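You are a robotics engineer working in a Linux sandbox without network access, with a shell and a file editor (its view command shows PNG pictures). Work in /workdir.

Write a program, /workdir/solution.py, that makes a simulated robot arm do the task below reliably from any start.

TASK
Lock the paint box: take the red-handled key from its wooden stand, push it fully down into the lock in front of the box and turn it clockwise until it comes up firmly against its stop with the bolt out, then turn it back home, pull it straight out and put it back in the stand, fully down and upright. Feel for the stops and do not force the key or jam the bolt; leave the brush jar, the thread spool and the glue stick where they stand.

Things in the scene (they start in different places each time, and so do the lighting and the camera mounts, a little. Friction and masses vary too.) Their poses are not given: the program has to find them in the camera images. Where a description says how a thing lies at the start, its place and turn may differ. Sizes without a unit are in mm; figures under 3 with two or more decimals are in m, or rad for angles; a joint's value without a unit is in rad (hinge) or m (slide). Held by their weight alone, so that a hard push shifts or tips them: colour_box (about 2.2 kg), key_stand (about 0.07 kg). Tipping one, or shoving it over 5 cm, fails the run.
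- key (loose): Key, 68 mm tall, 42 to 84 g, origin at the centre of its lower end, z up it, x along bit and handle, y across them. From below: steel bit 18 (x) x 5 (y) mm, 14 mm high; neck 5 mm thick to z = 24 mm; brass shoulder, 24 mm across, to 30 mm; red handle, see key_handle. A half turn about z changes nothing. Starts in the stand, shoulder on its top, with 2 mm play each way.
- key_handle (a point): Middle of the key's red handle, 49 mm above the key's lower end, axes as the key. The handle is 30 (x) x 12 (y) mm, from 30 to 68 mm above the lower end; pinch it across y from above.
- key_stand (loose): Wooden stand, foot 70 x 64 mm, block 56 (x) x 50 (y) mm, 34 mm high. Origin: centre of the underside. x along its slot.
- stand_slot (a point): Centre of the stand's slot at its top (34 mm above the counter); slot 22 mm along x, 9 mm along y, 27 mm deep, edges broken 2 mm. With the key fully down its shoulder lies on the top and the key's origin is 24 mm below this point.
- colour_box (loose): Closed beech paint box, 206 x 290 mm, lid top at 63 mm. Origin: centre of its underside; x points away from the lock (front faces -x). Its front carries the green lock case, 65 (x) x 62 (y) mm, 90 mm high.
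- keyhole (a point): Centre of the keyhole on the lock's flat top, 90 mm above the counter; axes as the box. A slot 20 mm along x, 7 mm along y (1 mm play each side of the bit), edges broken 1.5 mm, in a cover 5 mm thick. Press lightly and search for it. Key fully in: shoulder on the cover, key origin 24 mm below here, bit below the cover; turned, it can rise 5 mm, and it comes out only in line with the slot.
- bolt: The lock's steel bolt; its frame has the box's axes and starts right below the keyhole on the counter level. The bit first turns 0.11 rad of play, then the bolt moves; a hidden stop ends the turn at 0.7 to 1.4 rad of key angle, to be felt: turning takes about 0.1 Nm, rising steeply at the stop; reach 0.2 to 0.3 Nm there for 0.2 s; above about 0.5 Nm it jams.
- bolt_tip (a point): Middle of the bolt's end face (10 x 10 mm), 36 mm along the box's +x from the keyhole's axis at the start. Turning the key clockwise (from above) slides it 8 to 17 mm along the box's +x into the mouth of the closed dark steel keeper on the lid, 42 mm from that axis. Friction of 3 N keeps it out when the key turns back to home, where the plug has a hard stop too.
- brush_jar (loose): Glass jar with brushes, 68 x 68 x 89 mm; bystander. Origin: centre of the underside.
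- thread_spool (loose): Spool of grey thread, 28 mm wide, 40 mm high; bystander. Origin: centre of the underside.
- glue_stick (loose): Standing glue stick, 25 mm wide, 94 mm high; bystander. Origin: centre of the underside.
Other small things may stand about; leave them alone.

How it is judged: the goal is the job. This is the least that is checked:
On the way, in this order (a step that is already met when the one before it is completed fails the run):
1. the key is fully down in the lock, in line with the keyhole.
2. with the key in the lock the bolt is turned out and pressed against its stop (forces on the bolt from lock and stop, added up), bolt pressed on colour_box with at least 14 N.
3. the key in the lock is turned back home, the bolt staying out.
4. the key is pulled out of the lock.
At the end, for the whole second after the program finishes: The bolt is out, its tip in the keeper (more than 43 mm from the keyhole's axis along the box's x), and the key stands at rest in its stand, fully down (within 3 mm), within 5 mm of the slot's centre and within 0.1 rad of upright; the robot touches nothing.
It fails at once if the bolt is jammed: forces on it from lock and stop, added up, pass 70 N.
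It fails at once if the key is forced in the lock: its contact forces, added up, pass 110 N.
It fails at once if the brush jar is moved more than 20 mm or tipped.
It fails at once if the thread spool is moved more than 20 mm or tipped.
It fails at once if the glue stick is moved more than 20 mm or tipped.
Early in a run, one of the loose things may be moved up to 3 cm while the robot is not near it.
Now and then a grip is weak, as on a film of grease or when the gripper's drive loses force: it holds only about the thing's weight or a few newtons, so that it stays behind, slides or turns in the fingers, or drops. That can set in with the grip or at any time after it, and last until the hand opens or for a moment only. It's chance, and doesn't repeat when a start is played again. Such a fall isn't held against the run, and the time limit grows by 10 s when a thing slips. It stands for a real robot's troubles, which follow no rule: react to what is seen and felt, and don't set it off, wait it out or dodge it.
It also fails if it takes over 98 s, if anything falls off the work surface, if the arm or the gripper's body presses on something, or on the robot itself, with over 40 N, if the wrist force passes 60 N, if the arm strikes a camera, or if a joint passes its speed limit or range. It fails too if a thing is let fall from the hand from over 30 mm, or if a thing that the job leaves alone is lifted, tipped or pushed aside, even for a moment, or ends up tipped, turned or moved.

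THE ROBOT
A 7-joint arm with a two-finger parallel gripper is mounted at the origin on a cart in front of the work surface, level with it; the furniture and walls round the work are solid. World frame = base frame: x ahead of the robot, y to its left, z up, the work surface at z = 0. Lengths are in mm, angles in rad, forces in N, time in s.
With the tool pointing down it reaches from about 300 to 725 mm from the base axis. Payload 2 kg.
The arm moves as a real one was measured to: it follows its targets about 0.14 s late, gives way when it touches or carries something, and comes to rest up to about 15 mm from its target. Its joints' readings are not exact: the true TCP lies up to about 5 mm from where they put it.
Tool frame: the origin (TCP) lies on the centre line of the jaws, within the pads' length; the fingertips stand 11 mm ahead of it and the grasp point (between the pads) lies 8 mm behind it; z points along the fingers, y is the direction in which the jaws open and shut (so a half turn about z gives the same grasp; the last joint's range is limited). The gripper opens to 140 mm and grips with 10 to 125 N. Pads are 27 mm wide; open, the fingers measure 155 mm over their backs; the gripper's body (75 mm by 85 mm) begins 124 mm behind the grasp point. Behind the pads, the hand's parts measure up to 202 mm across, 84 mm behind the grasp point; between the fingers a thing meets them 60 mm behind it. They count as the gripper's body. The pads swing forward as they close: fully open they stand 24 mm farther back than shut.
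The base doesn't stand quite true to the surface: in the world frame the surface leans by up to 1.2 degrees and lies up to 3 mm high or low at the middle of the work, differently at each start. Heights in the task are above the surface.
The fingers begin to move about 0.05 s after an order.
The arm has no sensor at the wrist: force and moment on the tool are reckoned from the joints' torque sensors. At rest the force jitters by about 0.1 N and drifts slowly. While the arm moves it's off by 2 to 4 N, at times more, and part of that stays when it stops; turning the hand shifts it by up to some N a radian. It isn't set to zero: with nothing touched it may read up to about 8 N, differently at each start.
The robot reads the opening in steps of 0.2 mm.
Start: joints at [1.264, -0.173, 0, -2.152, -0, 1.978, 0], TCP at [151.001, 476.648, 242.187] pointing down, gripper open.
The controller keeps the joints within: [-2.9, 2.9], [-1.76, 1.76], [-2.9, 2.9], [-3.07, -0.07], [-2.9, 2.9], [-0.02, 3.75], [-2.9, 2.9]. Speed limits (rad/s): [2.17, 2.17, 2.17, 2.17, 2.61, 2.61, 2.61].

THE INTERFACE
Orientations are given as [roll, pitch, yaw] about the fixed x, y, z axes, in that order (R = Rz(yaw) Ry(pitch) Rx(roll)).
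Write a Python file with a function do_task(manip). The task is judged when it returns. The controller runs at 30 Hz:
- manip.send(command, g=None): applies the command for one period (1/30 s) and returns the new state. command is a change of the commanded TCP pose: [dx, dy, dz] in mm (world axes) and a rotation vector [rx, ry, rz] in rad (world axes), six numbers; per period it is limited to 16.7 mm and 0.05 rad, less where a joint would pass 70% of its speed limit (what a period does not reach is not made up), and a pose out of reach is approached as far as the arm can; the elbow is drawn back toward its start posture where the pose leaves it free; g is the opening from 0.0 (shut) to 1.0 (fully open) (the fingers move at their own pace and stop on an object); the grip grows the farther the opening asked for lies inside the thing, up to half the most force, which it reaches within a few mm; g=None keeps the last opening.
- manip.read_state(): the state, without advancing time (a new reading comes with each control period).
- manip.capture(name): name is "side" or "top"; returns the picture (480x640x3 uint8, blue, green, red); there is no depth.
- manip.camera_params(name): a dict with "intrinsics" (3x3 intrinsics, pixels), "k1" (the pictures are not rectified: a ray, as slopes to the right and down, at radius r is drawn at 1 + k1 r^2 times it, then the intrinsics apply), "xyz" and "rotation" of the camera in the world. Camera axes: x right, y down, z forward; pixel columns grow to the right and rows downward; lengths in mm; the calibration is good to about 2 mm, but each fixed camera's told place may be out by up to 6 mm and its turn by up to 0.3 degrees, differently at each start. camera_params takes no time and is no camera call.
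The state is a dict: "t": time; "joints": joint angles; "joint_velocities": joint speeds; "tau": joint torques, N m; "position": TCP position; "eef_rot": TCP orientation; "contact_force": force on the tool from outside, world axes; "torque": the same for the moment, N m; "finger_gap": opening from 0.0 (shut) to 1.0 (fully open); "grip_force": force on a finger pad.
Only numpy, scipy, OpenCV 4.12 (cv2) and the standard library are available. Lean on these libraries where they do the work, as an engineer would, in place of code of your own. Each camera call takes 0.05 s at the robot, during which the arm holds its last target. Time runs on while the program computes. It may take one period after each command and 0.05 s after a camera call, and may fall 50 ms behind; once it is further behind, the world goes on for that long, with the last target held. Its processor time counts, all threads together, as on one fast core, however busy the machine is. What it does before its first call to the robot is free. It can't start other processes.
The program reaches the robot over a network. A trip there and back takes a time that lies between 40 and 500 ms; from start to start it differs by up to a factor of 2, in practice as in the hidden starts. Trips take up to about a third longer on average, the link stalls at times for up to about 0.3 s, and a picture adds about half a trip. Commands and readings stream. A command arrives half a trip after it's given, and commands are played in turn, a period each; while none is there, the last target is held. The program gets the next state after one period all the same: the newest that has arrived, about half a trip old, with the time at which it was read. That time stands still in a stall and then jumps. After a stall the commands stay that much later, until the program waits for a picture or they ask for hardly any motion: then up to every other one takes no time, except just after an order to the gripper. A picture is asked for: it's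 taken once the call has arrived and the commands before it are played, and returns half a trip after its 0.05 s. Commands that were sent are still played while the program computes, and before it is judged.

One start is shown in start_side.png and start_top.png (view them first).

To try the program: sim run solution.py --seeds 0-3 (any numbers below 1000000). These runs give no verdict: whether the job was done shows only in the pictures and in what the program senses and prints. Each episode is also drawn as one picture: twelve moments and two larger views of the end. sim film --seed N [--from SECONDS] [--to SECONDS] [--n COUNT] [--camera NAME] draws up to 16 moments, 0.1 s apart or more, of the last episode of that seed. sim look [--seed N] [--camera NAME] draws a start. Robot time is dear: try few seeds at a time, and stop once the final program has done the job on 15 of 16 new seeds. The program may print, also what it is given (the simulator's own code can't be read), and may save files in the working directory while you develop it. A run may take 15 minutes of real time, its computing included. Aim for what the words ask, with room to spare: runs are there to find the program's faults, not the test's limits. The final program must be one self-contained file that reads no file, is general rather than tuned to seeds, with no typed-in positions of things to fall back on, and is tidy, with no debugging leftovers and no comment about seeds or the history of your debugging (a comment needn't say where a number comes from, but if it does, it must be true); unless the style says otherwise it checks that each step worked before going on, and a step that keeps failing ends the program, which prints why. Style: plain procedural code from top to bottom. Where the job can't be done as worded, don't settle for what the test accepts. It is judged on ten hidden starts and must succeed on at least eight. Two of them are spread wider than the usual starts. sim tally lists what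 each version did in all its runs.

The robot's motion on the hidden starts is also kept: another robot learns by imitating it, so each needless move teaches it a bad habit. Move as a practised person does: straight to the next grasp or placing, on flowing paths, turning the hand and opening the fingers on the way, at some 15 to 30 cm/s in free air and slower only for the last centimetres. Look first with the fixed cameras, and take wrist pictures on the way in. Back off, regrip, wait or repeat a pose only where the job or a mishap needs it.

View /workdir/start_side.png

View /workdir/start_top.png

```bash
cd /workdir; ls -la; sim --help; sim run --help; sim look --help; sim film --help; nproc; python3 -V
```

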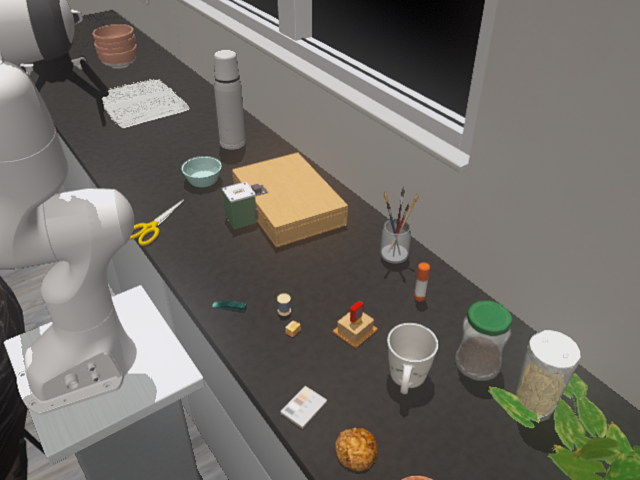

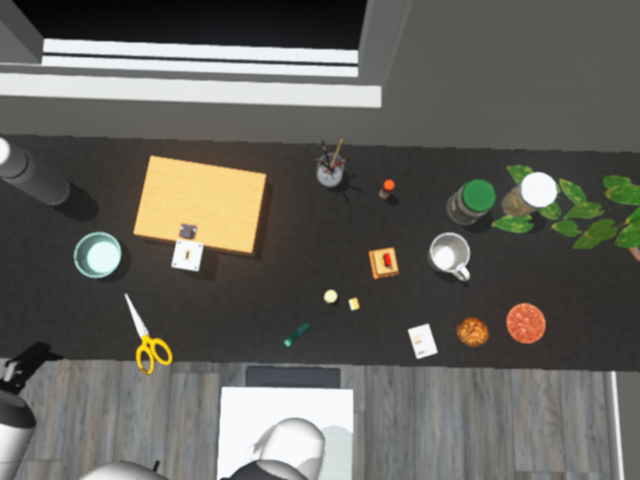

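```text
total 744
drwxr-xr-x  3 agent agent   4096 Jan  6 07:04 .
drwxr-xr-x 23 root  root    4096 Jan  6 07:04 ..
drwxr-xr-x  2 agent agent   4096 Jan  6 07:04 pics
-rw-r--r--  1 agent agent 370482 Jan  1  1970 start_side.png
-rw-r--r--  1 agent agent 376613 Jan  1  1970 start_top.png
usage: sim [-h] {run,look,film,tally} ...

positional arguments:
  {run,look,film,tally}

options:
  -h, --help            show this help message and exit
usage: sim run [-h] [--seeds SEEDS] [--film] program

positional arguments:
  program

options:
  -h, --help     show this help message and exit
  --seeds SEEDS
  --film
usage: sim look [-h] [--seed SEED] [--camera CAMERA]

options:
  -h, --help       show this help message and exit
  --seed SEED
  --camera CAMERA
usage: sim film [-h] [--seed SEED] [--from START] [--to STOP] [--n N]
                [--camera CAMERA]

options:
  -h, --help       show this help message and exit
  --seed SEED
  --from START
  --to STOP
  --n N
  --camera CAMERA
4
Python 3.13.15
```

```bash
cd /workdir; mkdir -p data; cat > grab.py <<'E'
import numpy as np, cv2, pickle, time, os, glob
def do_task(manip):
    s=manip.read_state(); print(s)
    d={}
    for c in ("side","top"):
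        d[c]=manip.capture(c); d[c+"_p"]=manip.camera_params(c); print(d[c+"_p"]); print(manip.read_state()["t"])
    n=len(glob.glob("/workdir/data/g*.pkl"))
    pickle.dump(d,open("/workdir/data/g%d_%d.pkl"%(n,os.getpid()),"wb"))
E
sim run grab.py --seeds 0-1; ls data pics; sim look --seed 2; sim tally
```

```text
seed 0: ran (1.64 s)
  peaks (forces smoothed over 0.04 s; joint_speed as a share of its limit): {'wrist_N': 0.04, 'joint_speed': 0.0}
  printed:
    {'t': 0.0, 'joints': array([ 1.26399731e+00, -1.72721260e-01, -1.15708767e-03, -2.15114550e+00,
           -1.22016746e-07,  1.97830574e+00,  5.02965440e-06]), 'joint_velocities': array([-2.41633663e-03, -1.03285478e-03, -1.98152240e-03,  1.46538165e-06,
            1.17641174e-03,  3.75521695e-03,  2.59916517e-04]), 'tau': array([  0.98867787, -28.36946594,   0.83574784,  25.01201566,
             1.11157152,   2.0293608 ,  -0.23130263]), 'position': array([151.58050788, 476.64325871, 242.1105277 ]), 'eef_rot': array([-3.14139390e+00,  1.18617052e-04,  1.26285248e+00]), 'contact_force': array([ 2.58606219,  3.13468018, -5.13348641]), 'torque': array([ 0.3919282 , -0.64837948, -0.20033875]), 'grip_force': 0.0, 'finger_gap': 0.9997499999999999}
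    {'intrinsics': array([[593.02008248,   0.        , 318.2554488 ],
           [  0.        , 593.02008248, 237.19676768],
           [  0.        ,   0.        ,   1.        ]]), 'k1': -0.01463197434485883, 'xyz': array([ -85.38252283, -907.78697963,  895.73331779]), 'rotation': array([-2.23879747,  0.02632232, -0.6261978 ])}
    0.125
    {'intrinsics': array([[555.76767309,   0.        , 316.06564814],
           [  0.        , 555.76767309, 243.99020319],
           [  0.        ,   0.        ,   1.        ]]), 'k1': 0.028608975518001085, 'xyz': array([ 266.2089097 ,  -45.98503229, 1374.32820372]), 'rotation': array([-2.94787096,  0.00866412, -1.56822368])}
    0.2667
seed 1: ran (1.77 s)
  peaks (forces smoothed over 0.04 s; joint_speed as a share of its limit): {'wrist_N': 0.03, 'joint_speed': 0.0}
  printed:
    {'t': 0.0, 'joints': array([ 1.26400039e+00, -1.72723957e-01, -1.15589831e-03, -2.15115378e+00,
            9.00479837e-07,  1.97831175e+00, -1.29923672e-06]), 'joint_velocities': array([-2.09265947e-03, -9.76441069e-05,  2.56081518e-03,  1.60253509e-03,
            1.50994399e-03,  2.01250208e-03,  8.44370629e-04]), 'tau': array([  0.55260871, -25.65505386,   0.43166266,  25.55149181,
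             0.63546989,   3.36782544,  -0.2354509 ]), 'position': array([151.57787541, 476.6428779 , 242.10848461]), 'eef_rot': array([-3.14139317e+00,  1.18189754e-04,  1.26286266e+00]), 'contact_force': array([-0.04036085, -4.29723344, -1.35905301]), 'torque': array([-0.19827248,  0.05511552, -0.19807764]), 'grip_force': 0.0, 'finger_gap': 0.9997499999999999}
    {'intrinsics': array([[593.02008248,   0.        , 318.2554488 ],
           [  0.        , 593.02008248, 237.19676768],
           [  0.        ,   0.        ,   1.        ]]), 'k1': -0.01463197434485883, 'xyz': array([ -52.68804377, -891.75250417,  935.7711581 ]), 'rotation': array([-2.29113116,  0.0211658 , -0.61306424])}
    0.1667
    {'intrinsics': array([[555.76767309,   0.        , 316.06564814],
           [  0.        , 555.76767309, 243.99020319],
           [  0.        ,   0.        ,   1.        ]]), 'k1': 0.028608975518001085, 'xyz': array([ 288.17739205,  -39.87874155, 1370.66775964]), 'rotation': array([-2.98850686, -0.00496017, -1.58977345])}
    0.4167
2 run
data:
g0_880.pkl
g1_881.pkl

pics:
picture: /workdir/pics/look_1.png
version 1, grab.py: 2 runs, on seeds 0-1; peak wrist force 0 N, highest fall 0 mm, largest shift of a thing to be left alone 0 mm
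The program as it stands hasn't run.
```

View /workdir/pics/look_1.png

```bash
cd /workdir; sim run grab.py --seeds 2-13 | grep -E "^seed|^    0\.[0-9]"; ls data
```

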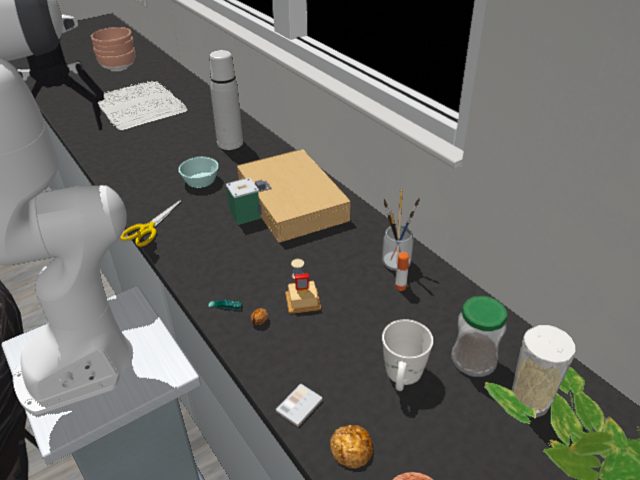

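```text
seed 2: ran (1.7 s)
    0.2167
    0.3667
seed 3: ran (1.72 s)
    0.1583
    0.35
seed 4: ran (1.61 s)
    0.1167
    0.2833
seed 5: ran (1.83 s)
    0.1167
    0.4833
seed 6: ran (1.65 s)
    0.1333
    0.3083
seed 7: ran (1.62 s)
    0.1167
    0.2833
seed 8: ran (1.72 s)
    0.175
    0.375
seed 9: ran (1.71 s)
    0.15
    0.3583
seed 10: ran (1.73 s)
    0.1667
    0.3833
seed 11: ran (1.7 s)
    0.1583
    0.35
seed 12: ran (1.64 s)
    0.125
    0.3
seed 13: ran (1.67 s)
    0.1167
    0.3333
g0_880.pkl
g10_1000.pkl
g11_1003.pkl
g12_1006.pkl
g13_1014.pkl
g1_881.pkl
g2_938.pkl
g3_937.pkl
g4_936.pkl
g5_935.pkl
g6_968.pkl
g7_971.pkl
g8_974.pkl
g9_977.pkl
```

```bash
cd /workdir; cat > mont.py <<'E'
import pickle,glob,cv2,numpy as np
fs=sorted(glob.glob("data/g*.pkl"),key=lambda f:int(f.split('g')[1].split('_')[0]))
D=[pickle.load(open(f,'rb')) for f in fs]
for c,(x0,y0,w,h) in (("top",(100,120,400,240)),("side",(150,130,400,260))):
    im=[d[c][y0:y0+h,x0:x0+w] for d in D[:12]]
    cv2.imwrite(f"m_{c}.png",np.vstack([np.hstack(im[i:i+3]) for i in range(0,12,3)]))
E
python3 mont.py
```

View /workdir/m_top.png

View /workdir/m_side.png

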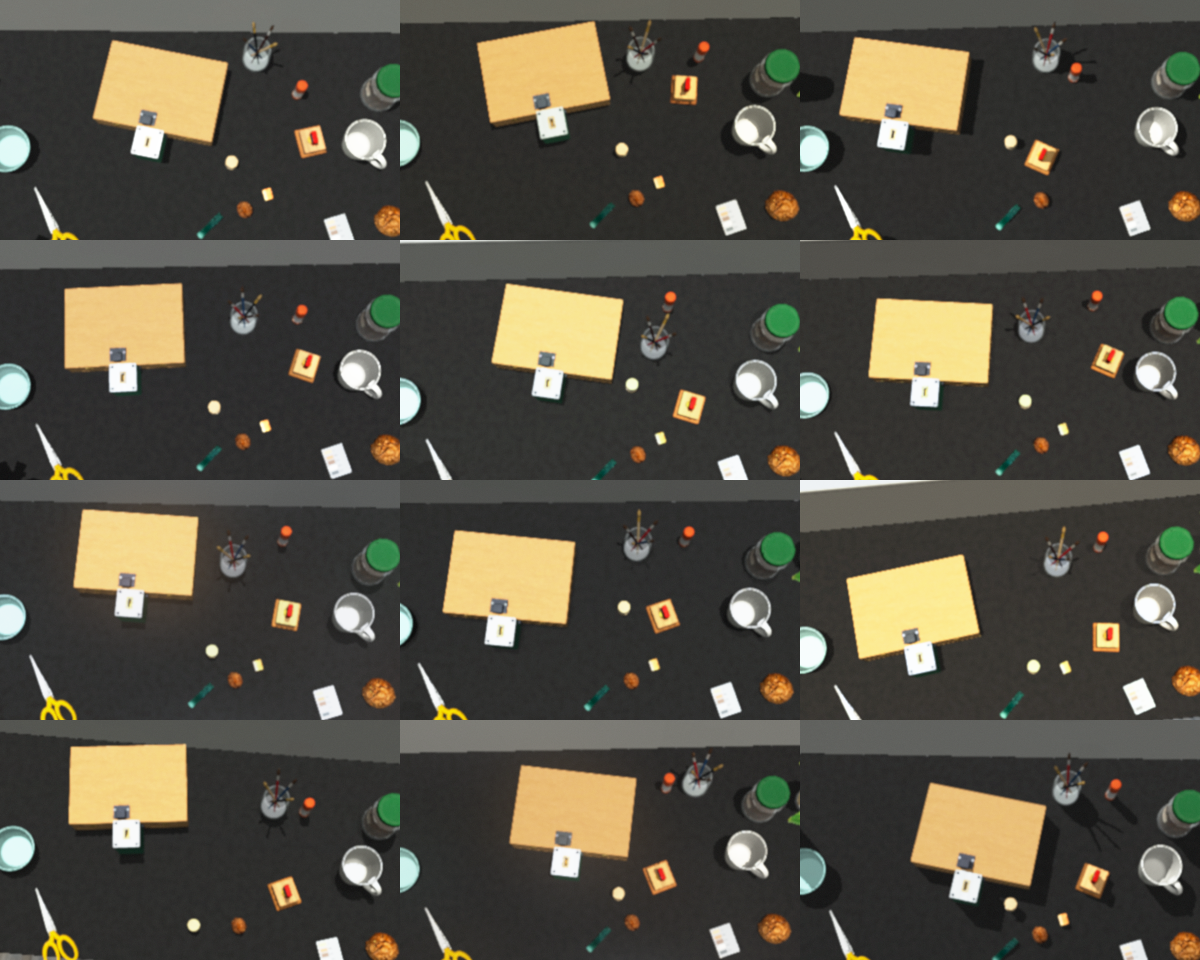

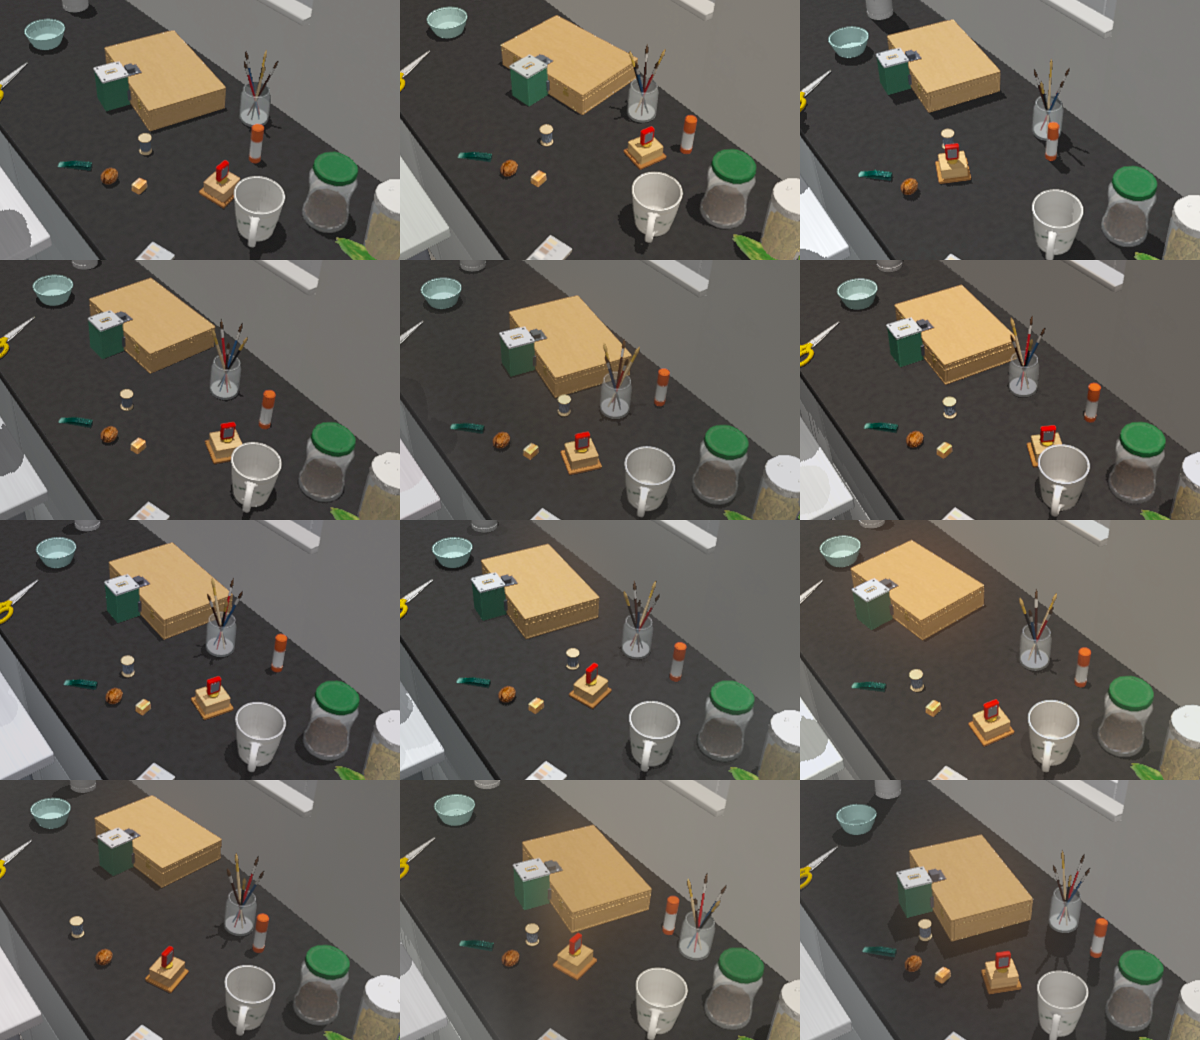

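```bash
cd /workdir; cat > lib.py <<'E'
import pickle,glob,cv2,numpy as np
from scipy.spatial.transform import Rotation as Rot
fs=sorted(glob.glob("data/g*.pkl"),key=lambda f:int(f.split('g')[1].split('_')[0]))
D=[pickle.load(open(f,'rb')) for f in fs]
def proj(c,P):
    R=Rot.from_euler('xyz',c['rotation']).as_matrix()
    q=(np.asarray(P,float)-c['xyz'])@R
    s=q[...,:2]/q[...,2:]
    s=s*(1+c['k1']*(s**2).sum(-1,keepdims=True))
    K=c['intrinsics']
    return s*[K[0,0],K[1,1]]+K[:2,2]
def ray(c,uv):
    K=c['intrinsics'];d=(np.asarray(uv,float)-K[:2,2])/[K[0,0],K[1,1]]
    s=d.copy()
    for _ in range(5): s=d/(1+c['k1']*(s**2).sum(-1,keepdims=True))
    R=Rot.from_euler('xyz',c['rotation']).as_matrix()
    return np.concatenate([s,np.ones_like(s[...,:1])],-1)@R.T
def onz(c,uv,z):
    r=ray(c,uv);return c['xyz']+r*((z-c['xyz'][2])/r[...,2:])
E
cat > z.py <<'E'
from lib import *
rows=[]
for d in D[:4]:
    im=d['top'].astype(int); b,g,r=im[...,0],im[...,1],im[...,2]
    m=((r>120)&(g<0.22*r)).astype(np.uint8)
    n,l,st,ce=cv2.connectedComponentsWithStats(m); k=1+np.argmax(st[1:,4]); K=onz(d['top_p'],ce[k],78)
    m=(im.min(-1)>200).astype(np.uint8); m[:, :150]=0;m[:,300:]=0;m[:200]=0;m[330:]=0
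    n,l,st,ce=cv2.connectedComponentsWithStats(m); k=1+np.argmax(st[1:,4]); L=onz(d['top_p'],ce[k],90)
    print(K,L)
    row=[]
    for P in (K-[0,0,30],L):
        for c in ('top','side'):
            u,v=proj(d[c+'_p'],P).astype(int)
            row.append(cv2.resize(d[c][v-28:v+28,u-28:u+28],None,fx=6,fy=6,interpolation=cv2.INTER_NEAREST))
    rows.append(np.hstack(row))
cv2.imwrite('z.png',np.vstack(rows))
E
python3 z.py
```

View /workdir/z.png

```text
[ 488.25277655 -265.67336472   78.        ] [476.44658118 127.4691004   90.        ]
[ 579.70897239 -219.88737163   78.        ] [493.12823733 100.40793667  90.        ]
[ 427.99859227 -106.69553667   78.        ] [487.47321838 249.66435398  90.        ]
[ 503.3731633 -265.497102    78.       ] [469.34674744 175.48451403  90.        ]
```

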